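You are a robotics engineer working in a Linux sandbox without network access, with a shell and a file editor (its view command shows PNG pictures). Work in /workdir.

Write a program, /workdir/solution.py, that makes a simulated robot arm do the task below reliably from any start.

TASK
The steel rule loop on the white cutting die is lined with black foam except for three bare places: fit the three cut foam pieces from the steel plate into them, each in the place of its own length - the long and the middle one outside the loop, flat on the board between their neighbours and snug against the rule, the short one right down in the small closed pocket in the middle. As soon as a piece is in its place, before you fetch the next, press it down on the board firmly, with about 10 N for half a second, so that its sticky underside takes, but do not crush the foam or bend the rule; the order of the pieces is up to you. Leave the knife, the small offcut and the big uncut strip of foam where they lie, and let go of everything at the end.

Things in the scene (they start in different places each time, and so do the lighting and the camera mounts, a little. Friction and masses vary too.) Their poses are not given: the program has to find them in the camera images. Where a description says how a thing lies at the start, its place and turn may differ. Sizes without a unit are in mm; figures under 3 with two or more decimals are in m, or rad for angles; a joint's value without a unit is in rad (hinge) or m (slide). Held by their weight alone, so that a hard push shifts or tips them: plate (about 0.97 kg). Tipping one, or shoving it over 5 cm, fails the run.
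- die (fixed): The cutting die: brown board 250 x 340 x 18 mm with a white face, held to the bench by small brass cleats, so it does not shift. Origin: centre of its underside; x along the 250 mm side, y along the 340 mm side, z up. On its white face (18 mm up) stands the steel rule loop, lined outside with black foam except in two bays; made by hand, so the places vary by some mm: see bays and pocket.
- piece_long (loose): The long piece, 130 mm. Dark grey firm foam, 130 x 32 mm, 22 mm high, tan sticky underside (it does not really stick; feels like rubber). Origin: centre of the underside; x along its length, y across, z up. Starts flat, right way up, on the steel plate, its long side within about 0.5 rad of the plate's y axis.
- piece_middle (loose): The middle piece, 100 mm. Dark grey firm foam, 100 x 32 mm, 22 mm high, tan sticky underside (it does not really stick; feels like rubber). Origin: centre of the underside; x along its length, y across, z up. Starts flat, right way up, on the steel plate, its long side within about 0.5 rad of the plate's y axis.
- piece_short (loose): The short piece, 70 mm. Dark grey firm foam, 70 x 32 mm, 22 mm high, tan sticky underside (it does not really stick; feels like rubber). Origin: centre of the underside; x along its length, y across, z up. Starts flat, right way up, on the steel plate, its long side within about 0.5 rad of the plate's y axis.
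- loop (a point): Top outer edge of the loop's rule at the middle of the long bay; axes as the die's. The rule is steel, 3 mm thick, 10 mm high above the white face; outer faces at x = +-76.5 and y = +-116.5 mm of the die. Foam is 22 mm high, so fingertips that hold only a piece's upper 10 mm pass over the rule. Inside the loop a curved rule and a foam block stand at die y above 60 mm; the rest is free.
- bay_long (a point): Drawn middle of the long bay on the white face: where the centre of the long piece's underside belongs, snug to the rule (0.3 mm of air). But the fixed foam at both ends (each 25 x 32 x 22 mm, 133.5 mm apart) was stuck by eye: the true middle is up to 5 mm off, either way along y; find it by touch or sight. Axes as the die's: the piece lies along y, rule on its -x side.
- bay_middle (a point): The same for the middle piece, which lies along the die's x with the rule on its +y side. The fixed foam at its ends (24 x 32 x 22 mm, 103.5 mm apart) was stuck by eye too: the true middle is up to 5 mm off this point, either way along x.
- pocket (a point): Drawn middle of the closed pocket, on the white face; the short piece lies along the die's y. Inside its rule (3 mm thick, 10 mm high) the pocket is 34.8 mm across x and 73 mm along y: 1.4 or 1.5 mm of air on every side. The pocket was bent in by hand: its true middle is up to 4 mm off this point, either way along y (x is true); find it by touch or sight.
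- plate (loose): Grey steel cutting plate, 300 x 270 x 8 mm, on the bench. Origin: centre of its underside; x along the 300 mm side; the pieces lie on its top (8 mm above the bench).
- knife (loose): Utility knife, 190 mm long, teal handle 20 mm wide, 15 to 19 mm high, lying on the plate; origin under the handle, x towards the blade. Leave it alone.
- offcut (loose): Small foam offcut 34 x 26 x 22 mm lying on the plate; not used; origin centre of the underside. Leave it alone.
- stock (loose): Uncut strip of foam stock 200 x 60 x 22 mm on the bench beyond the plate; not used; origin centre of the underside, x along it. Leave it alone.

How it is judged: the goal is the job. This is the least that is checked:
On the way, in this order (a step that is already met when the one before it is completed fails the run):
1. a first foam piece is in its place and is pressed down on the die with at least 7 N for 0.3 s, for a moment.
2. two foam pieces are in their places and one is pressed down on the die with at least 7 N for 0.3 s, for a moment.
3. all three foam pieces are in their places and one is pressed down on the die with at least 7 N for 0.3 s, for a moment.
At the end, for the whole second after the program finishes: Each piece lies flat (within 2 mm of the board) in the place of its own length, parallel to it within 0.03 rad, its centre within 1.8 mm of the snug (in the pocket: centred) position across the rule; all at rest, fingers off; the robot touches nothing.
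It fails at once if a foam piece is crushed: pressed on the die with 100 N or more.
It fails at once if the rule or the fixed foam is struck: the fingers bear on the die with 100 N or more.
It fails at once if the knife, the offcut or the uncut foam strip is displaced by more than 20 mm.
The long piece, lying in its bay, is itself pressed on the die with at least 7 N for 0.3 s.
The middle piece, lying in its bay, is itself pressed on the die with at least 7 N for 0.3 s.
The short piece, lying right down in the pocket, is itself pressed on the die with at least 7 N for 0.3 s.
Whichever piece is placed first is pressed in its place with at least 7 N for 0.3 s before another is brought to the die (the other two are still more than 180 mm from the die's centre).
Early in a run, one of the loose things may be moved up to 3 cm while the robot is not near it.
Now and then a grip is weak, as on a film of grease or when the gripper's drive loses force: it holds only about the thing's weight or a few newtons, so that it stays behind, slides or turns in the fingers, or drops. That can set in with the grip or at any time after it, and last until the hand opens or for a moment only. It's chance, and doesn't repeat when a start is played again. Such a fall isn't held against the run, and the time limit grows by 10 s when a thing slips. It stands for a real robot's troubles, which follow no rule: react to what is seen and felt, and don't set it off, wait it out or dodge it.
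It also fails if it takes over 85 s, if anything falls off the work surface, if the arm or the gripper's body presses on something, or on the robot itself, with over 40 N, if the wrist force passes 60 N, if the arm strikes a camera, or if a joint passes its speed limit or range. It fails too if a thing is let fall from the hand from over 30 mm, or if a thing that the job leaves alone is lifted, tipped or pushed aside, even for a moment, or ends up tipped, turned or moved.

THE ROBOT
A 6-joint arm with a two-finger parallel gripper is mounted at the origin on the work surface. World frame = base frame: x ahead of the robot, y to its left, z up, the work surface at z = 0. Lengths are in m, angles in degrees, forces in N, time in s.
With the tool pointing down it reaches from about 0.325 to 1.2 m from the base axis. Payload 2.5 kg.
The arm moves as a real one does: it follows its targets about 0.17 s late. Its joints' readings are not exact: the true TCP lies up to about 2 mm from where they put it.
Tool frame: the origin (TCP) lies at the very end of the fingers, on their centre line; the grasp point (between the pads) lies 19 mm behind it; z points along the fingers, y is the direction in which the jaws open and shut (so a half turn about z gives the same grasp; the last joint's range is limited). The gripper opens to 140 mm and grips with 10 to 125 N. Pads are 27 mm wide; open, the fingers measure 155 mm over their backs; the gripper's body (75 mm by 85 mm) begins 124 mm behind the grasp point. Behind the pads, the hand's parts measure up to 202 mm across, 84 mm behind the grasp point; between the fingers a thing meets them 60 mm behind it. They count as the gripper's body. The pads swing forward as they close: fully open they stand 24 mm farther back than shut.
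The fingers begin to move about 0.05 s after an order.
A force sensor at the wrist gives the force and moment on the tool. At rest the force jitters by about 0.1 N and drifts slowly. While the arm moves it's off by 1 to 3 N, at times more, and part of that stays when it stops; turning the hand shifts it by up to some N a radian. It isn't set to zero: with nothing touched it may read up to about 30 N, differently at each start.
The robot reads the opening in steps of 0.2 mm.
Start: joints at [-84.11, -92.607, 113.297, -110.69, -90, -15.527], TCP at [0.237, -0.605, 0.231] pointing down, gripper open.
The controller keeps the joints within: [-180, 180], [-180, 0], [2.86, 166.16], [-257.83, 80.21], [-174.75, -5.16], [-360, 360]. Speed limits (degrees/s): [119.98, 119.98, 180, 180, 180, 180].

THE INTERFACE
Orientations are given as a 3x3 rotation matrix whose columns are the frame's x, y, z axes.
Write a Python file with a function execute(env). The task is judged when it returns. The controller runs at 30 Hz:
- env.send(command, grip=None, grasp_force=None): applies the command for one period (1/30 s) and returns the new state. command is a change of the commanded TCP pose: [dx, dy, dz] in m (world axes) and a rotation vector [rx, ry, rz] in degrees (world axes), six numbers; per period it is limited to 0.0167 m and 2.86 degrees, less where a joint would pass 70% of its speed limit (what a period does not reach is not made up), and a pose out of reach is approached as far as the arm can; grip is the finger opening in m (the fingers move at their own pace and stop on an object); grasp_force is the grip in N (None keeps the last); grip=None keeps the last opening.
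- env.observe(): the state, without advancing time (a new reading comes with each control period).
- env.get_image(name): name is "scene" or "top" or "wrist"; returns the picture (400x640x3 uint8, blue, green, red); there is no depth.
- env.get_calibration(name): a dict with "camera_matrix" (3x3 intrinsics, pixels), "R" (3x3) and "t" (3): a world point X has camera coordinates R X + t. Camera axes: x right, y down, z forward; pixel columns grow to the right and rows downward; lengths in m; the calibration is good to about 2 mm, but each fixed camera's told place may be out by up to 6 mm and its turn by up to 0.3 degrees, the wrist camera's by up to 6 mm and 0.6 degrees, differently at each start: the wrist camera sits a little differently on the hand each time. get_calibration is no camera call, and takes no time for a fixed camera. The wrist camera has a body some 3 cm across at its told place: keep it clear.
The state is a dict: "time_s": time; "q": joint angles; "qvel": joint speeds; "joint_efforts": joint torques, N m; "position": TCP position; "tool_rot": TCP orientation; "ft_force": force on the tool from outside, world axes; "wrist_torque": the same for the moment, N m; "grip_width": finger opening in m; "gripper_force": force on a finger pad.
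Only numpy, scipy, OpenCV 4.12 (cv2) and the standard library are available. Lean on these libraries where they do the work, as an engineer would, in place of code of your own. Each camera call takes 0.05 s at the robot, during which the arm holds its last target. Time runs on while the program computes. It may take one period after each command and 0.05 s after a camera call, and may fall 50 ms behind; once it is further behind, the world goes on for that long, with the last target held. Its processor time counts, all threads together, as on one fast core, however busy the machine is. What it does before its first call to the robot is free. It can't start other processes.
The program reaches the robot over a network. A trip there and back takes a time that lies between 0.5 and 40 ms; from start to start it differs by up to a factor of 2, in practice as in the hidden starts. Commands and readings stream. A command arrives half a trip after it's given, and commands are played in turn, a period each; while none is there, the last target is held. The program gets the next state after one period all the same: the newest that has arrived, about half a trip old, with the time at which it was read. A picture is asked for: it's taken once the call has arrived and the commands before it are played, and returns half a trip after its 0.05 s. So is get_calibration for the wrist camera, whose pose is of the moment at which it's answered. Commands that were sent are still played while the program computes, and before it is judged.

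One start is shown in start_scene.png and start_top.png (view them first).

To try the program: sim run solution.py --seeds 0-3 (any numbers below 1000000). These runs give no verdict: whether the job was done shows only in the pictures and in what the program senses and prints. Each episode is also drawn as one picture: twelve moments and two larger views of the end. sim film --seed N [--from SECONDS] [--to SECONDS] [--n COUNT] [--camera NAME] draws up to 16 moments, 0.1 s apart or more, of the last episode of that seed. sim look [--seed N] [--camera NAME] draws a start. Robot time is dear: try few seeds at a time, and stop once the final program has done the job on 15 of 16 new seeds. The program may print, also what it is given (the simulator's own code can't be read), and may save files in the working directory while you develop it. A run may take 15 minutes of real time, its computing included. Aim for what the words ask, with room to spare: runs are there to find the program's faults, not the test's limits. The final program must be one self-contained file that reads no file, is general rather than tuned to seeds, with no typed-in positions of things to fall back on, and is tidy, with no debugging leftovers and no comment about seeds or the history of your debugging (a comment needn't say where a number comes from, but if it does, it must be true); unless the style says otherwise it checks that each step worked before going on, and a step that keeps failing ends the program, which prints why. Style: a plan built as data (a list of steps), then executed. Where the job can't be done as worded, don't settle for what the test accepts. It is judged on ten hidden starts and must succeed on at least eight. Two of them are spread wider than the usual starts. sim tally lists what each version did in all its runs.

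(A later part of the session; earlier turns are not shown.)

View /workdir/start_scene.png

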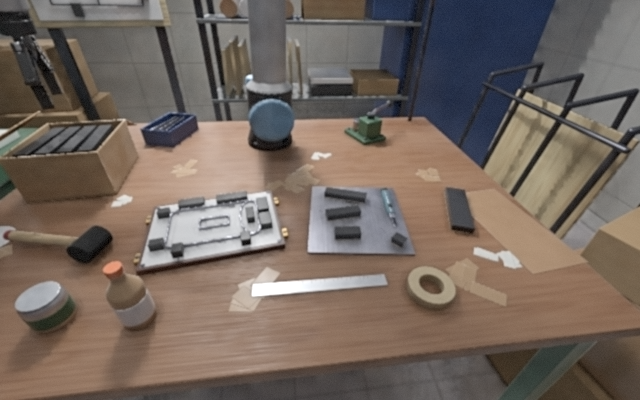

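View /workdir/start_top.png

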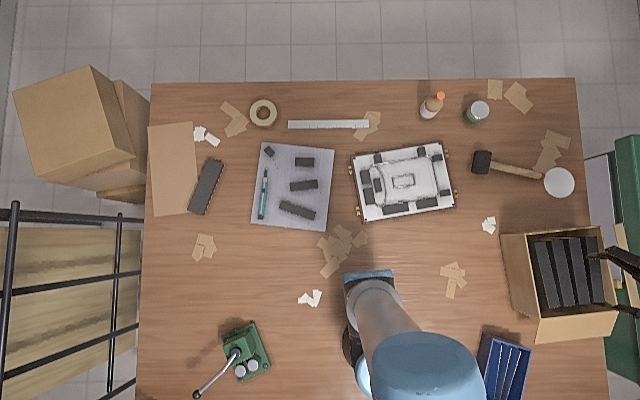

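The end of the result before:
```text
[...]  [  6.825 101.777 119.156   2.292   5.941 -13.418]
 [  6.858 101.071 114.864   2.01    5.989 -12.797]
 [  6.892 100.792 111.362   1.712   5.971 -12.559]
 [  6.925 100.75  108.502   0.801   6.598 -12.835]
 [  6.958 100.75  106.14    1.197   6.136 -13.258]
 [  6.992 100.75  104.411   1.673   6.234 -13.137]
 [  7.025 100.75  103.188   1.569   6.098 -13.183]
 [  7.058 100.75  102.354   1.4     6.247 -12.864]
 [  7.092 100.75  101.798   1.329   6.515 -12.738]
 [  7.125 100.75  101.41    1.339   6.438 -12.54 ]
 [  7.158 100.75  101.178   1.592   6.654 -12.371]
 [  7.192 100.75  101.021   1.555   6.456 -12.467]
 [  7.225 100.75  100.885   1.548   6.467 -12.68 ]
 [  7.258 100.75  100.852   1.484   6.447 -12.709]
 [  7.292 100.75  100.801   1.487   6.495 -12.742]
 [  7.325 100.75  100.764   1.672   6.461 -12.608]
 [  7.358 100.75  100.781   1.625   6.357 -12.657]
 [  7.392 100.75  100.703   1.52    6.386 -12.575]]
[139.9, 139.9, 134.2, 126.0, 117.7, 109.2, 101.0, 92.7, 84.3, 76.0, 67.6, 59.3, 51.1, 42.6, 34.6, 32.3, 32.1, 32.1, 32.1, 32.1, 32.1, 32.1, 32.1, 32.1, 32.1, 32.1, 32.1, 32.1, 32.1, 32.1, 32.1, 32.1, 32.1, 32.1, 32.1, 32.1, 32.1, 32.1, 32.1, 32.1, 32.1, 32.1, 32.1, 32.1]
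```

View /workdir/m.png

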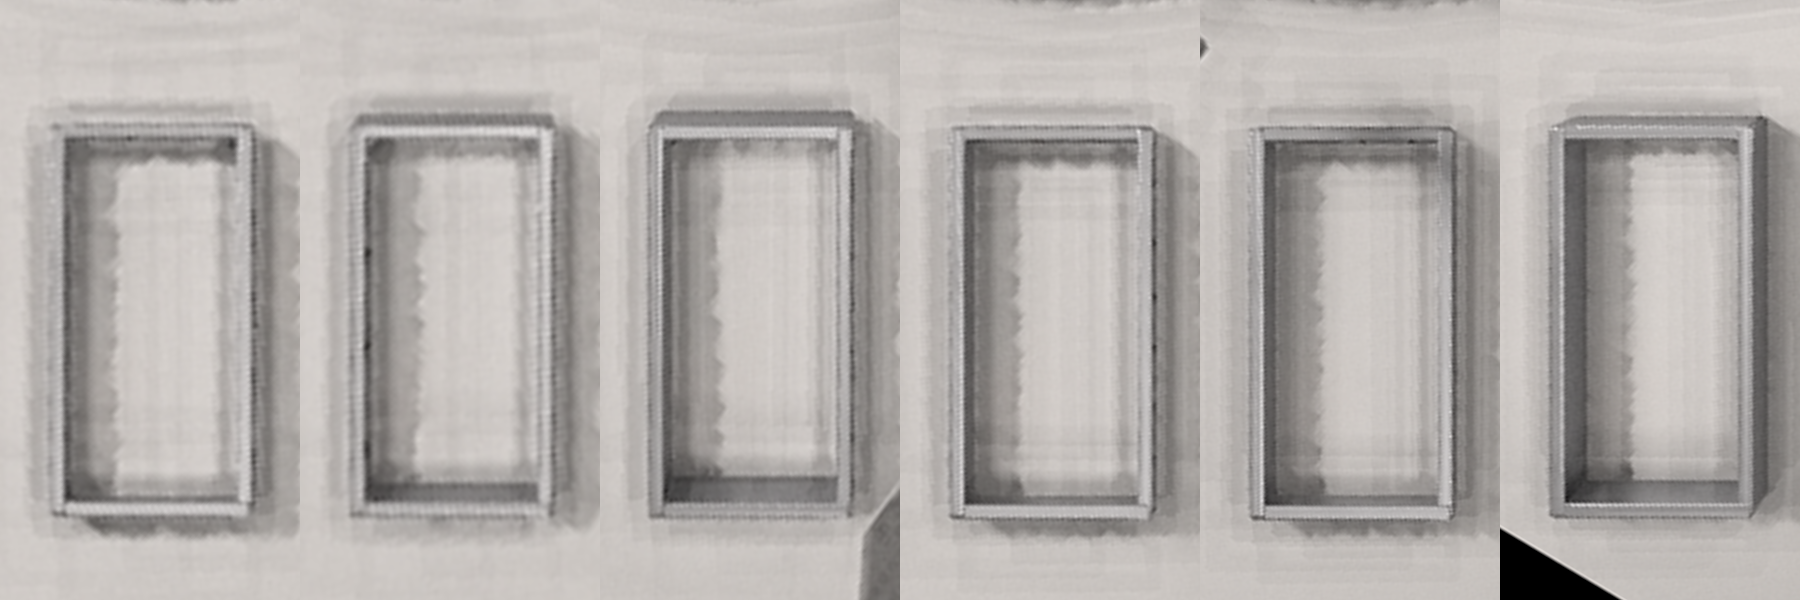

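```bash
cd /workdir; cat > solution.py <<'E'
"""Fit three foam pieces into the bare places of a cutting die and press them down.

Lengths are in m, angles in rad, forces in N; poses are 4x4 matrices.
"""
from dataclasses import dataclass, replace

import cv2
import numpy as np
from scipy.optimize import least_squares
from scipy.spatial.transform import Rotation

MM = 1e-3
PERIOD = 1 / 30
UP = np.array([0.0, 0.0, 1.0])

# The things.
FOAM_W, FOAM_H = 32 * MM, 22 * MM
PLATE_SIZE, PLATE_TOP = (300 * MM, 270 * MM), 8 * MM
BOARD_SIZE, BOARD_TOP = (250 * MM, 340 * MM), 18 * MM
FACE_SIZE = (234 * MM, 324 * MM)
LOOP_SIZE = (153 * MM, 233 * MM)
POCKET_SIZE = (73 * MM, 34.8 * MM)
RULE_T, RULE_H = 3 * MM, 10 * MM
# Fixed foam away from the bays, as measured in pictures: x, y, size x, size y on the die.
LINING = np.array([[-92.5, 50, 32, 90], [-92.5, -61, 32, 70], [-34, 132.5, 60, 32],
                   [36, 132.5, 50, 32], [0, 94, 50, 22]]) * MM

# The hand and its motion.
SPEED, TURN_RATE = 0.46, np.radians(80)
WIDE, AJAR = 140 * MM, 46 * MM
GRIP_FORCE = 30.0
GRIP_DEPTH = 9 * MM
CARRY_Z = BOARD_TOP + 2 * FOAM_H - GRIP_DEPTH + 10 * MM
RULE_GAP = 1.5 * MM
PRESS_FORCE, PRESS_TIME = 10.0, 0.6


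@dataclass(frozen=True)
class Piece:
    """A foam piece and its place on the die. In a bay the rule is on the place's -y side."""
    name: str
    length: float
    drawn: tuple        # x, y, yaw of the place in the die's frame
    gap: float          # free length of the place
    neighbour: float    # length of the fixed foam at its ends; 0 for the pocket


PIECES = (
    Piece("short", 70 * MM, (0.0, 0.0, -np.pi / 2), POCKET_SIZE[0], 0.0),
    Piece("long", 130 * MM, (92.8 * MM, 0.0, -np.pi / 2), 133.5 * MM, 25 * MM),
    Piece("middle", 100 * MM, (0.0, -132.8 * MM, -np.pi), 103.5 * MM, 24 * MM),
)


class StepFailed(Exception):
    """A step's check did not pass."""


# ---------------------------------------------------------------- geometry

def pose(x=0.0, y=0.0, z=0.0, yaw=0.0, pitch=0.0, roll=0.0):
    T = np.eye(4)
    T[:3, :3] = cv2.Rodrigues(yaw * UP)[0] @ cv2.Rodrigues(np.array([roll, pitch, 0.0]))[0]
    T[:3, 3] = x, y, z
    return T


POINT_DOWN = pose(roll=np.pi)


def apply(T, points):
    return points @ T[:3, :3].T + T[:3, 3]


def yaw_of(T):
    return np.arctan2(T[1, 0], T[0, 0])


def wrap(angle):
    return (angle + np.pi) % (2 * np.pi) - np.pi


def hand_over(T, z):
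    """The tool pointing straight down at height z over a frame, their x axes alike."""
    return pose(T[0, 3], T[1, 3], z, yaw_of(T)) @ POINT_DOWN


def corners(size, z=0.0):
    return np.array([[a * size[0] / 2, b * size[1] / 2, z]
                     for a, b in ((1, 1), (-1, 1), (-1, -1), (1, -1))])


# ---------------------------------------------------------------- vision

@dataclass(frozen=True)
class View:
    """A picture, its camera, and the hand at the moment it was taken."""
    image: np.ndarray
    K: np.ndarray
    world_to_cam: np.ndarray
    tool: np.ndarray
    opening: float

    @property
    def eye(self):
        return np.linalg.inv(self.world_to_cam)[:3, 3]

    def corrected(self, mount):
        """With the camera's pose (6 numbers) and focal length (1) corrected."""
        K = self.K.copy()
        K[:2, :2] *= 1 + mount[6]
        return replace(self, K=K, world_to_cam=pose(*mount[:6]) @ self.world_to_cam)

    def project(self, points):
        p = apply(self.world_to_cam, points) @ self.K.T
        return p[..., :2] / p[..., 2:]

    def colours(self, grid):
        """The colours seen at a 2-D array of world points."""
        pixels = self.project(grid).astype(np.float32)
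        return cv2.remap(self.image, pixels, None, cv2.INTER_CUBIC,
                         borderMode=cv2.BORDER_REPLICATE).astype(np.float32)

    def shows(self, points):
        """Which points are inside a wrist picture and not behind the fingers."""
        pixels = self.project(points)
        inside = ((pixels > 4) & (pixels < np.array(self.image.shape[1::-1]) - 5)).all(-1)
        to_tool = np.linalg.inv(self.tool)
        eye = apply(to_tool, self.eye)
        rays = apply(to_tool, points) - eye
        at_tips = eye - rays * eye[2] / rays[..., 2:]
        return inside & ((at_tips[..., 0] > 17 * MM) | (abs(at_tips[..., 1]) < self.opening / 2 - 3 * MM))


def plane_grid(frame, size, step):
    """World points covering a rectangle of a frame's xy plane: columns along x, rows along y."""
    x, y = np.meshgrid(*(np.arange(-n, n + 1) * step for n in np.round(np.array(size) / 2 / step)))
    return apply(frame, np.dstack([x, y, np.zeros_like(x)]))


def within(points, size, centre=(0.0, 0.0), margin=0.0):
    return ((abs(points[..., 0] - centre[0]) < size[0] / 2 + margin)
            & (abs(points[..., 1] - centre[1]) < size[1] / 2 + margin))


def greyness(colours):
    """1 where there is no hue (steel, foam, the white face), 0 on wood."""
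    return np.clip((0.35 - np.ptp(colours, axis=-1) / (colours.max(-1) + 1)) / 0.2, 0, 1)


def match_pattern(feature, grid, pattern, span, yaws):
    """Best (score, x, y, yaw) of a flat pattern, given as weights over its own frame."""
    step = grid[0, 1, 0] - grid[0, 0, 0]
    best = (-np.inf,)
    for yaw in yaws:
        weights = pattern(plane_grid(pose(yaw=-yaw), (span, span), step)).astype(np.float32)
        _, score, _, (col, row) = cv2.minMaxLoc(cv2.filter2D(feature, -1, weights))
        best = max(best, (score, *grid[row, col, :2], yaw))
    return best


def contrast(high, low):
    return high / high.sum() - low / low.sum()


def die_pattern(points):
    face = within(points, FACE_SIZE)
    foam = np.any([within(points, block[2:], block[:2]) for block in LINING], axis=0)
    rim = within(points, FACE_SIZE, margin=15 * MM) & ~face
    border = face & ~foam & ~within(points, LOOP_SIZE)
    return (contrast(border, rim) + contrast(face & ~foam, foam)) / 2


def plate_pattern(points):
    plate = within(points, PLATE_SIZE)
    return contrast(plate, within(points, PLATE_SIZE, margin=25 * MM) & ~plate)


def outline(size, height=0.0, eye=UP, patch=8 * MM, trim=3 * MM):
    """Silhouette of a box seen from eye, in patches: rows of centre, half span, outward normal."""
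    patches = []
    for axis in (0, 1):
        along, length = np.eye(3)[1 - axis], size[1 - axis] - 2 * trim
        count = max(2, round(length / patch))
        for out in (np.eye(3)[axis], -np.eye(3)[axis]):
            side_in_sight = eye @ out > size[axis] / 2
            middle = out * size[axis] / 2 + UP * (0.0 if side_in_sight else height)
            patches += [(middle + along * length * ((i + 0.5) / count - 0.5), along * length / count / 2, out)
                        for i in range(count)]
    return np.array(patches)


def foam_outline(view, frame, size):
    return outline(size, FOAM_H, apply(np.linalg.inv(frame), view.eye))


def profiles(view, frame, patches, offsets):
    """Mean colour along each patch, at each offset along its normal."""
    centre, half, out = (patches[:, i, None, None] for i in range(3))
    points = centre + half * np.linspace(-1, 1, 7)[:, None, None] + out * offsets[:, None]
    colours = view.colours(apply(frame, points).reshape(-1, len(offsets), 3))
    return colours.reshape(points.shape).mean(1)


def brightness(colours):
    return np.log(colours.max(-1) + 10)


def dullness(colours):
    return -colours.min(-1) / 400


class Edges:
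    """Where a picture has the edges of a modelled thing: the steepest rise of `shade` across each."""

    def __init__(self, view, frame, patches, reach, shade=brightness):
        step, lag = (0.1 * MM, 5) if reach < 4 * MM else (0.5 * MM, 1)
        count = round(reach / step) + lag
        offsets = np.arange(-count, count + 1) * step
        level = shade(profiles(view, frame, patches, offsets))
        rise = level[:, 2 * lag:] - level[:, :-2 * lag]
        found = patches[:, 0] + patches[:, 2] * offsets[lag + rise.argmax(1), None]
        good = (rise.max(1) > 0.08) & view.shows(apply(frame, found))
        self.patches, found = patches[good], found[good]
        self.pixels = view.project(apply(frame, found))
        tangent = view.project(apply(frame, found + self.patches[:, 1])) - self.pixels
        self.normals = tangent[:, ::-1] * (1, -1) / np.linalg.norm(tangent, axis=1, keepdims=True)

    def misfit(self, view, frame):
        """Distances in pixels from the modelled edges to the found ones."""
        return ((view.project(apply(frame, self.patches[:, 0])) - self.pixels) * self.normals).sum(1)


def robust_fit(misfit, start, spread, reach):
    """Parameters, expected within `spread` of zero, that fit the edges; stray edges count little."""
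    scale = max(0.4, reach / (5 * MM))

    def residuals(p):
        r = misfit(p * spread) / scale
        return np.concatenate([scale * np.sign(r) * np.sqrt(np.log1p(r * r)), 0.5 * p])

    return least_squares(residuals, start / spread, method="lm", ftol=1e-4).x * spread


def fit_die(views, rough):
    """Die pose, wrist camera correction and share of fitting edges, from the white face's rim."""
    rim = outline(FACE_SIZE, patch=14 * MM, trim=14 * MM)
    spread = np.array([20 * MM, 20 * MM, 0.01 * MM, 0.1, 0.003, 0.003,
                       4 * MM, 4 * MM, 4 * MM, 0.01, 0.01, 0.01, 0.005])
    p = np.zeros(len(spread))

    def misfit(p):
        die = rough @ pose(*p[:6])
        return np.concatenate([e.misfit(v.corrected(p[6:]), die) for v, e in zip(views, edges)])

    for reach in np.array([26, 8, 2]) * MM:
        die, edges = rough @ pose(*p[:6]), []
        for view in views:
            rays = rim[:, 0] - apply(np.linalg.inv(die), view.eye)
            clear_of_foam = (rays * rim[:, 2]).sum(1) < -0.33 * rays[:, 2]
            edges.append(Edges(view.corrected(p[6:]), die, rim[clear_of_foam], reach, dullness))
        p = robust_fit(misfit, p, spread, reach)
    return rough @ pose(*p[:6]), p[6:], np.mean(abs(misfit(p)) < 0.6)


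def place_shift(views, drawn, piece):
    """How far along itself a place lies from where it is drawn, and how clearly that shows."""
    step, lag = 0.1 * MM, 4
    shifts = np.arange(-80 - lag, 81 + lag) * step
    if piece.neighbour:
        height, thickness, lighter = FOAM_H, piece.neighbour, -1
    else:
        height, thickness, lighter = RULE_H, RULE_T, 1
    evidence = []
    for view in views:
        eye = apply(np.linalg.inv(drawn), view.eye)
        for end in (1, -1):
            for x, out in ((end * piece.gap / 2, -end), (end * (piece.gap / 2 + thickness), end)):
                z = 0.0 if piece.neighbour and (eye[0] - x) * out > 0 else height
                patch = np.array([[[x, 0, z], [0, 10 * MM, 0], [1, 0, 0]]])
                if view.shows(apply(drawn, patch[0, 0] + corners((16 * MM, 20 * MM)))).all():
                    level = brightness(profiles(view, drawn, patch, shifts))[0]
                    evidence.append(lighter * out * (level[:-2 * lag] - level[2 * lag:]))
    score = np.mean(evidence, axis=0)
    return shifts[lag + score.argmax()], score.max()


def fit_piece(views, rough, piece, spread, reaches):
    """A piece's pose from its silhouette, and the share of its outline that was found there."""
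    p, spread = np.zeros(6), np.array(spread)

    def misfit(p):
        return np.concatenate([e.misfit(v, rough @ pose(*p)) for v, e in zip(views, edges)])

    for reach in reaches:
        frame = rough @ pose(*p)
        outlines = [foam_outline(v, frame, (piece.length, FOAM_W)) for v in views]
        edges = [Edges(v, frame, o, reach) for v, o in zip(views, outlines)]
        p = robust_fit(misfit, p, spread, reach)
    in_sight = sum(v.shows(apply(frame, o[:, 0])).sum() for v, o in zip(views, outlines))
    return rough @ pose(*p), np.sum(abs(misfit(p)) < 1.5) / max(in_sight, 1)


def search_piece(view, centre, span, piece, yaws):
    """Best (score, pose) of a piece around a frame: dark inside, with an edge on all four sides."""
    step = 2 * MM
    half_l, half_w = round(piece.length / 2 / step), round(FOAM_W / 2 / step)
    best = (-np.inf, None)
    for yaw in yaws:
        frame = centre @ pose(z=FOAM_H * 0.7, yaw=yaw)
        grid = plane_grid(frame, (span, span), step)
        level = brightness(view.colours(grid))
        sides, rough = [], 0
        for axis, half, window in ((1, half_l, (1, 2 * half_w - 3)), (0, half_w, (2 * half_l - 3, 1))):
            slope = np.clip(2 * np.gradient(level, axis=axis), -0.4, 0.4)
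            rough = rough + cv2.blur(abs(slope), (2 * half_l - 7, 2 * half_w - 7))
            slope = cv2.blur(slope, window)
            sides += [np.roll(cv2.dilate(s * slope, np.ones((3, 3))), -s * half, axis) for s in (1, -1)]
        score = (np.min(sides, 0) + np.mean(sides, 0)) / 2 - rough
        _, top, _, (col, row) = cv2.minMaxLoc(score[half_w:-half_w, half_l:-half_l])
        if top > best[0]:
            best = (top, pose(*grid[row + half_w, col + half_l, :2], centre[2, 3], yaw_of(frame)))
    return best


# ---------------------------------------------------------------- the arm

class Arm:
    """Motion, grip and touch. `target` is the commanded tool pose."""

    def __init__(self, env):
        self.env = env
        self.state = env.observe()
        self.target = self.tool

    @property
    def tool(self):
        T = np.eye(4)
        T[:3, :3], T[:3, 3] = self.state["tool_rot"], self.state["position"]
        return T

    @property
    def opening(self):
        return self.state["grip_width"]

    def step(self, shift=(0, 0, 0), turn=(0, 0, 0), grip=None):
        self.state = self.env.send([*shift, *np.degrees(turn)], grip=grip, grasp_force=GRIP_FORCE)
        T = np.eye(4)
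        T[:3, :3] = Rotation.from_rotvec(turn).as_matrix() @ self.target[:3, :3]
        T[:3, 3] = self.target[:3, 3] + shift
        self.target = T
        return np.asarray(self.state["ft_force"])

    def wait(self, seconds, grip=None):
        """Hold still; returns the mean force reading."""
        return np.mean([self.step(grip=grip) for _ in range(round(seconds / PERIOD))], axis=0)

    def move(self, goal, grip=None, speed=SPEED, settle=True):
        """A straight move with smooth ramps."""
        shift = goal[:3, 3] - self.target[:3, 3]
        turn = Rotation.from_matrix(goal[:3, :3] @ self.target[:3, :3].T).as_rotvec()
        swing = wrap(np.arctan2(*goal[1::-1, 3]) - np.arctan2(*self.target[1::-1, 3]))
        cruise = max(np.linalg.norm(shift) / speed, np.linalg.norm(turn) / TURN_RATE,
                     abs(turn[2] - swing) / (1.4 * TURN_RATE), 0.01)
        ramp = min(0.3, np.sqrt(0.4 * cruise))
        shares = np.convolve(np.ones(int(np.ceil(max(cruise, ramp) / PERIOD))),
                             np.hanning(round(ramp / PERIOD) + 3)[1:-1])
        for share in shares / shares.sum():
            self.step(share * shift, share * turn, grip)
        if settle:
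            self.settle()

    def settle(self):
        """Wait for rest; where the arm fell short of its target, take its place as the target."""
        self.wait(0.2)
        for _ in range(30):
            before = self.tool
            self.step()
            change = abs(self.tool - before)
            if change[:3, 3].max() < 0.08 * MM and change[:3, :3].max() < 5e-4:
                break
        short = abs(self.tool - self.target)
        if short[:3, 3].max() > 0.8 * MM or short[:3, :3].max() > 0.005:
            self.target = self.tool

    def grip(self, opening):
        """Move the fingers until they stop."""
        self.wait(0.17, opening)
        for _ in range(30):
            before = self.opening
            self.wait(2 * PERIOD)
            if abs(self.opening - before) < 0.3 * MM:
                break

    def feel(self, direction, distance, speed, force, zero):
        """Creep on until something resists with `force`; False if nothing did within `distance`."""
        count = int(np.ceil(distance / (speed * PERIOD)))
        for _ in range(count):
            if (zero - self.step(direction * distance / count)) @ direction > force:
                self.step(-direction * speed * 0.15)
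                return True
        return False

    def view(self, camera):
        image, c = self.env.get_image(camera), self.env.get_calibration(camera)
        T = np.eye(4)
        T[:3, :3], T[:3, 3] = c["R"], c["t"]
        self.state = self.env.observe()
        return View(image, np.array(c["camera_matrix"], float), T, self.tool, self.opening)


# ---------------------------------------------------------------- the steps

class Job:
    """The steps of the plan and what they have found out. The die's frame is on its white face."""

    def __init__(self, env):
        self.arm = Arm(env)
        self.mount = np.zeros(7)
        self.die = self.plate = self.eye_in_tool = self.in_hand = self.zero = None
        self.places, self.lying = {}, {}

    def look(self):
        return self.arm.view("wrist").corrected(self.mount)

    def look_down_on(self, frame, z, grip):
        """A picture with the wrist camera straight over a frame."""
        self.arm.move(hand_over(frame, z) @ pose(*-self.eye_in_tool[:2]), grip)
        return self.look()

    def find_die_and_plate(self):
        view = self.arm.view("top")
        grid = plane_grid(pose(x=0.6, z=BOARD_TOP), (1.0, 1.6), 6 * MM)
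        colours = view.colours(grid)
        score, x, y, yaw = match_pattern(colours.min(-1), grid, die_pattern, 0.45,
                                         np.radians(np.arange(-180, 180, 4)))
        print("die", score, x, y, yaw)  #DBG
        if score < 30:
            raise StepFailed("the die is not in the top picture")
        self.die = pose(x, y, BOARD_TOP, yaw)
        off_die = ~within(apply(np.linalg.inv(self.die), grid), BOARD_SIZE)
        score, x, y, yaw = match_pattern(greyness(colours) * off_die, grid, plate_pattern, 0.48,
                                         np.radians(np.arange(-90, 90, 4)))
        print("plate", score, x, y, yaw)  #DBG
        if score < 0.3:
            raise StepFailed("the plate is not in the top picture")
        self.plate = pose(x, y, PLATE_TOP, yaw)

    def survey_die(self):
        views = []
        self.arm.move(pose(z=0.03) @ self.arm.target, WIDE, settle=False)
        for x, y, z, yaw in ((0.06, -0.08, 0.22, -170), (0.06, -0.10, 0.08, -170),
                             (0.03, 0.0, 0.20, -115), (0.08, 0.0, 0.08, -80), (0.0, 0.06, 0.08, -80)):
            self.arm.move(hand_over(self.die @ pose(x, y, yaw=np.radians(yaw)), z))
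            views.append(self.arm.view("wrist"))
        die, mount, share = fit_die(views, self.die)
        print("fit", die[:3, 3], yaw_of(die), die[2, :2], mount * 1e3, share)  #DBG
        if share < 0.6:
            raise StepFailed("the die's outline does not fit the wrist pictures")
        self.die, self.mount = die, mount
        views = [view.corrected(mount) for view in views]
        self.eye_in_tool = apply(np.linalg.inv(views[0].tool), views[0].eye)
        for piece in PIECES:
            drawn = die @ pose(*piece.drawn[:2], yaw=piece.drawn[2])
            shift, clarity = place_shift(views, drawn, piece)
            print("place", piece.name, shift * 1e3, clarity)  #DBG
            if clarity < 0.03:
                raise StepFailed(f"the ends of the {piece.name} place cannot be made out")
            self.places[piece] = drawn @ pose(x=shift)

    def survey_plate(self):
        self.arm.move(hand_over(pose(*self.plate[:2, 3], yaw=-np.pi / 2) @ pose(x=-0.03), 0.17), WIDE)
        view = self.look()
        for piece in PIECES:
            score, self.lying[piece] = search_piece(view, pose(*self.plate[:3, 3]), 0.36, piece,
                                                    np.radians(np.arange(-160, -20, 5)))
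            print("search", piece.name, score, self.lying[piece][:2, 3], yaw_of(self.lying[piece]))  #DBG

    def locate(self, piece):
        view = self.look_down_on(self.lying[piece], CARRY_Z, AJAR)
        self.lying[piece], share = fit_piece([view], self.lying[piece], piece,
                                             (0.01, 0.01, 1e-3, 0.1, 1e-4, 1e-4), (6 * MM, 2 * MM))
        print("locate", share, self.lying[piece][:3, 3], yaw_of(self.lying[piece]))  #DBG
        self.lying[piece][2, 3] = PLATE_TOP

    def pick(self, piece):
        arm = self.arm
        grasp = self.lying[piece] @ pose(z=FOAM_H - GRIP_DEPTH) @ POINT_DOWN
        arm.move(grasp @ pose(z=-25 * MM), AJAR, settle=False)
        arm.move(grasp, speed=0.08)
        self.look()  #DBG
        arm.grip(0.0)
        self.look()  #DBG
        print("grip", arm.opening, arm.state["gripper_force"])  #DBG
        arm.move(hand_over(grasp, CARRY_Z), settle=False)
        self.in_hand = np.linalg.inv(grasp) @ self.lying[piece]

    def carry(self, piece):
        aside = pose(x=-25 * MM) if piece.neighbour else pose(x=30 * MM, y=45 * MM)
        self.arm.move(hand_over(self.places[piece] @ aside, CARRY_Z))
        view = self.look()
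        held, share = fit_piece([view], view.tool @ self.in_hand, piece,
                                (5 * MM, 1 * MM, 1 * MM, 0.003, 0.02, 1e-4), (6 * MM, 2 * MM))
        self.in_hand = np.linalg.inv(view.tool) @ held
        print("held", share, self.in_hand[:3, 3] * 1e3, self.in_hand[1:3, 0], self.arm.opening)  #DBG

    def insert(self, piece):
        arm = self.arm
        aim = self.places[piece] @ pose(y=RULE_GAP if piece.neighbour else 0.0, z=FOAM_H - GRIP_DEPTH)
        seated = aim @ POINT_DOWN @ pose(*-self.in_hand[:2, 3])
        arm.move(hand_over(seated, CARRY_Z), settle=False)
        mouth = (FOAM_H if piece.neighbour else RULE_H) + 4 * MM
        arm.move(pose(z=mouth) @ seated, speed=0.08)
        self.zero = arm.wait(0.1)
        self.look()  #DBG
        touched = (arm.feel(-UP, mouth - 2.5 * MM, 0.02, 4.0, self.zero)
                   or arm.feel(-UP, 7 * MM, 0.006, 3.0, self.zero))
        f = arm.wait(0.2)
        print("insert", touched, (arm.tool[2, 3] - seated[2, 3]) * 1e3, f - self.zero)  #DBG

    def snug(self, piece):
        arm, inward = self.arm, -self.places[piece][:3, 1]
        arm.move(pose(z=arm.tool[2, 3] - arm.target[2, 3] + 0.7 * MM) @ arm.target)
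        touched = arm.feel(inward, RULE_GAP + 3 * MM, 0.004, 2.0, arm.wait(0.1))
        f = arm.wait(0.2)
        print("snug", touched, (np.linalg.inv(self.places[piece]) @ arm.tool @ self.in_hand)[:3, 3] * 1e3, f - self.zero)  #DBG

    def release(self, piece):
        self.arm.grip(AJAR)
        self.arm.move(hand_over(self.places[piece], BOARD_TOP + FOAM_H + 6 * MM))

    def press(self, piece):
        arm = self.arm
        arm.grip(0.0)
        zero = arm.wait(0.1)
        touched = arm.feel(-UP, 12 * MM, 0.008, 2.0, zero)
        held = 0.0
        for _ in range(90):
            force = arm.state["ft_force"][2] - zero[2]
            held = held + PERIOD if abs(force - PRESS_FORCE) < 2 else 0.0
            if held >= PRESS_TIME:
                break
            arm.step(UP * np.clip((force - PRESS_FORCE) * 0.005 * MM, -0.1 * MM, 0.1 * MM))
        print("press", touched, held, _, force, arm.tool[2, 3])  #DBG
        arm.move(hand_over(self.places[piece], CARRY_Z), settle=False)

    def inspect(self, piece):
        view = self.look_down_on(self.places[piece] @ pose(x=0.03), CARRY_Z, WIDE)
        seen, share = fit_piece([view], self.places[piece], piece,
                                (2 * MM, 5 * MM, 1e-5, 0.05, 1e-4, 1e-4), (3 * MM, 1.5 * MM))
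        off = np.linalg.inv(self.places[piece]) @ seen
        print("inspect", share, off[:2, 3] * 1e3, yaw_of(off))  #DBG


def build_plan():
    plan = [(Job.find_die_and_plate,), (Job.survey_die,), (Job.survey_plate,)]
    for piece in PIECES:
        plan += [(a, piece) for a in (Job.locate, Job.pick, Job.carry, Job.insert, Job.snug, Job.release, Job.press, Job.inspect)
                 if piece.neighbour or a is not Job.snug]
    return plan


def execute(env):
    cv2.setNumThreads(1)
    job = Job(env)
    for action, *args in build_plan():
        print(f"[{job.arm.state['time_s']:.1f}]", end=" ")  #DBG
        action(job, *args)
E
cat > rec.txt <<'E'


_execute = execute
def execute(env):
    import pickle, traceback, zlib
    np.set_printoptions(precision=4, suppress=True, linewidth=170)
    V, L = [], []
    view0, step0 = Arm.view, Arm.step
    def view(self, cam):
        v = view0(self, cam); V.append((cam, self.state['time_s'], dict(v.__dict__))); return v
    def step(self, *a, **k):
        try: return step0(self, *a, **k)
        finally:
            s = self.state; L.append([s['time_s'], *s['position'], *self.target[:3, 3], *s['ft_force'], s['grip_width'], s['gripper_force'], *s['wrist_torque'], *s['q']])
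    Arm.view, Arm.step = view, step
    try: _execute(env)
    except Exception: print(traceback.format_exc())
    Arm.view, Arm.step = view0, step0
    tag = '%08x' % zlib.crc32(V[0][2]['K'].tobytes())
    print('TAG', tag)
    pickle.dump((V, np.array(L)), open(f'd/{tag}.pkl', 'wb'))
E
cat > go.sh <<'E'
#!/bin/bash
cat solution.py $2 rec.txt > dev.py
sim run dev.py --seeds $1 | tee last.log
awk '/^seed [0-9]+:/{s=$2; sub(":","",s)} /TAG/{print $NF, s}' last.log | while read t s; do mv d/$t.pkl d/s$s.pkl; done
E
chmod +x go.sh; ./go.sh 0
```

```text
seed 0: ran (9.63 s, 0.28 s of it while the program computed)
  peaks (forces smoothed over 0.04 s; joint_speed as a share of its limit): {'wrist_N': 2.68, 'joint_speed': 0.56}
  printed:
    [0.0] die 87.3633041381836 0.5459999999999999 -0.228 -0.6981317007977318
    plate 0.9138972163200378 0.54 0.252 -0.17453292519943295
    [0.1] Traceback (most recent call last):
      File "/workdir/dev.py", line 584, in execute
        try: _execute(env)
             ~~~~~~~~^^^^^
      File "/workdir/dev.py", line 568, in execute
        action(job, *args)
        ~~~~~~^^^^^^^^^^^^
      File "/workdir/dev.py", line 456, in survey_die
        die, mount, share = fit_die(views, self.die)
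                            ~~~~~~~^^^^^^^^^^^^^^^^^
      File "/workdir/dev.py", line 261, in fit_die
        edges.append(Edges(view.corrected(p[6:]), die, rim[clear_of_foam], reach, dullness))
                     ~~~~~^^^^^^^^^^^^^^^^^^^^^^^^^^^^^^^^^^^^^^^^^^^^^^^^^^^^^^^^^^^^^^^^^
      File "/workdir/dev.py", line 220, in __init__
        level = shade(profiles(view, frame, patches, offsets))
                      ~~~~~~~~^^^^^^^^^^^^^^^^^^^^^^^^^^^^^^^
      File "/workdir/dev.py", line 201, in profiles
        colours = view.colours(apply(frame, points).reshape(-1, len(offsets), 3))
      File "/workdir/dev.py", line 121, in colours
        return cv2.remap(self.image, pixels, None, cv2.INTER_CUBIC,
               ~~~~~~~~~^^^^^^^^^^^^^^^^^^^^^^^^^^^^^^^^^^^^^^^^^^^
                         borderMode=cv2.BORDER_REPLICATE).astype(np.float32)
                         ^^^^^^^^^^^^^^^^^^^^^^^^^^^^^^^^
    cv2.error: OpenCV(4.12.0) /io/opencv/modules/imgproc/src/imgwarp.cpp:1703: error: (-215:Assertion failed) !_map1.empty() in function 'remap'
    
    
    TAG d64dbc14
seed 0 drawn, picture: /workdir/pics/film_3_0.png
1 run
```

```bash
cd /workdir; python3 - <<'E'
s=open('solution.py').read()
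s=s.replace('''            rays = rim[:, 0] - apply(np.linalg.inv(die), view.eye)
            clear_of_foam = (rays * rim[:, 2]).sum(1) < -0.33 * rays[:, 2]
            edges.append(Edges(view.corrected(p[6:]), die, rim[clear_of_foam], reach, dullness))
''','''            rays = apply(np.linalg.inv(die), view.eye) - rim[:, 0]
            hidden = on_fixed_foam(rim[:, 0] + rays * FOAM_H / rays[:, 2:], margin=6 * MM)
            edges.append(Edges(view.corrected(p[6:]), die, rim[~hidden], reach, dullness))
''')
s=s.replace('''def greyness(''','''def on_fixed_foam(points, margin=0.0):
    """Which points of the die's frame are over its fixed foam, with the bays as drawn."""
    covered = [within(points, block[2:], block[:2], margin) for block in LINING]
    for piece in PIECES:
        if piece.neighbour:
            local = abs(apply(np.linalg.inv(pose(*piece.drawn)), points))
            covered.append(within(local, (piece.neighbour, FOAM_W), ((piece.gap + piece.neighbour) / 2, 0), margin))
    return np.any(covered, axis=0)


def greyness(''')
s=s.replace("np.any([within(points, block[2:], block[:2]) for block in LINING], axis=0)","on_fixed_foam(points)")
s=s.replace("(0.0, 0.0, -np.pi / 2)","(0.0, 0.0, 0.0, -np.pi / 2)").replace("MM, 0.0, -np.pi / 2)","MM, 0.0, 0.0, -np.pi / 2)").replace("MM, -np.pi)","MM, 0.0, -np.pi)").replace("# x, y, yaw of the place","# x, y, z, yaw of the place").replace("pose(*piece.drawn[:2], yaw=piece.drawn[2])","pose(*piece.drawn)")
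open('solution.py','w').write(s)
E
cat > rp.py <<'E'
import pickle,sys,time
from solution import *
np.set_printoptions(precision=4, suppress=True, linewidth=170)
cv2.setNumThreads(1)
class Fake:
    def __init__(s,V): s.V=V; s.i=0; s.target=np.eye(4)
    def move(s,*a,**k): pass
    def view(s,c): s.i+=1; return s.V[s.i-1]
def load(seed,n=3):
    V,L=pickle.load(open(f'd/s{seed}.pkl','rb'))
    T=[v[1] for v in V];V=[View(**v[2]) for v in V]
    import solution; A=solution.Arm; solution.Arm=Fake
    j=Job(V); solution.Arm=A
    for f in (j.find_die_and_plate,j.survey_die,j.survey_plate)[:n]:
        t=time.process_time();f();print('cpu',round(time.process_time()-t,2))
    return j,V,T,L
def mont(I,n=3,f='m.png'):
    I=list(I);I+=[I[0]*0]*(-len(I)%n);cv2.imwrite(f,np.vstack([np.hstack(I[i:i+n]) for i in range(0,len(I),n)]))
E
python3 -c "
from rp import *
j,V,T,L=load(0,2);mont(v.image for v in V)" && ./go.sh 0
```

View /workdir/m.png

```text
die 92.83651733398438 0.5459999999999999 -0.228 -0.6981317007977318
plate 0.9138972163200378 0.54 0.252 -0.17453292519943295
cpu 0.49
fit [ 0.5457 -0.224   0.018 ] -0.6777544519364702 [-0.0003  0.0003] [ 2.2888  2.0527  1.4056 -8.7109 -3.3557 -7.1839  1.7465] 1.0
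place short 4.1000000000000005 0.18908443
place long -3.0 0.3196508
place middle -1.6 0.24248031
cpu 0.12
seed 0: ran (55.53 s, 0.73 s of it while the program computed)
  peaks (forces smoothed over 0.04 s; joint_speed as a share of its limit): {'wrist_N': 24.33, 'joint_speed': 0.56}
  printed:
    [0.0] die 92.83651733398438 0.5459999999999999 -0.228 -0.6981317007977318
    plate 0.9138972163200378 0.54 0.252 -0.17453292519943295
    [0.1] fit [ 0.5457 -0.224   0.018 ] -0.6776498882456832 [-0.0004  0.0002] [ 2.2854  1.9691  1.573  -8.596  -3.3061 -7.3636  2.2071] 1.0
    place short 4.1000000000000005 0.18161549
    place long -3.0 0.31427035
    place middle -1.6 0.22811577
    [8.3] search short 0.26975157856941223 [0.6283 0.2061] -1.6580627893946132
    search long 0.16017478704452515 [0.5337 0.221 ] -2.0943951023931953
    search middle 0.20612020790576935 [0.4491 0.2315] -1.7453292519943295
    [10.3] locate 1.0 [0.6255 0.2083 0.006 ] -1.6276806304881544
    [11.8] grip 0.029999 29.965246617794037
    [14.0] held 0.6 [ 0.9327  0.5521 13.7528] [0.0001 0.0015] 0.029999
    [15.9] insert True 0.27976448403352683 [-0.6422  0.6357  6.9919]
    [18.9] [19.8] press True 0.6 36 10.077187704510763 0.0390850856316442
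    [22.8] inspect 0.7272727272727273 [0.1049 0.4991] 0.003820150846867332
    [23.8] locate 1.0 [0.5323 0.2207 0.0063] -2.0598321004239537
    [25.7] grip 0.029999 30.100463032722473
    [28.0] held 0.8125 [-2.2996  0.4797 14.4604] [0.0002 0.0111] 0.029999
    [29.9] insert True 20.523934858466692 [0.7195 0.8232 6.0611]
    [31.7] snug False [-0.0006 -2.8276 19.837 ] [ 0.1816 -0.1737  0.7484]
    [33.5] [34.2] press True 0.6 35 10.028999435499282 0.039075620636437866
    [37.2] inspect 0.5263157894736842 [-0.4261  0.0212] -0.003416700257892827
    [38.1] locate 1.0 [0.4477 0.2311 0.0052] -1.7025064371060374
    [40.3] grip 0.029999 30.14131486415863
    [42.6] held 0.75 [ 0.8874  0.0832 13.7272] [0.0001 0.0046] 0.029999
    [45.0] insert True 0.26833710231324165 [-0.2439  0.5648  8.0561]
    [48.1] snug True [-0.0118 -0.2568  0.2693] [-2.9116 -3.2886 -0.3493]
    [49.4] [50.3] press True 0.6 33 9.918433054229363 0.039087663728878744
    [53.3] inspect 0.8666666666666667 [-0.4955  0.0582] -0.005652544240907495
    TAG d64dbc14
seed 0 drawn, picture: /workdir/pics/film_4_0.png
1 run
```

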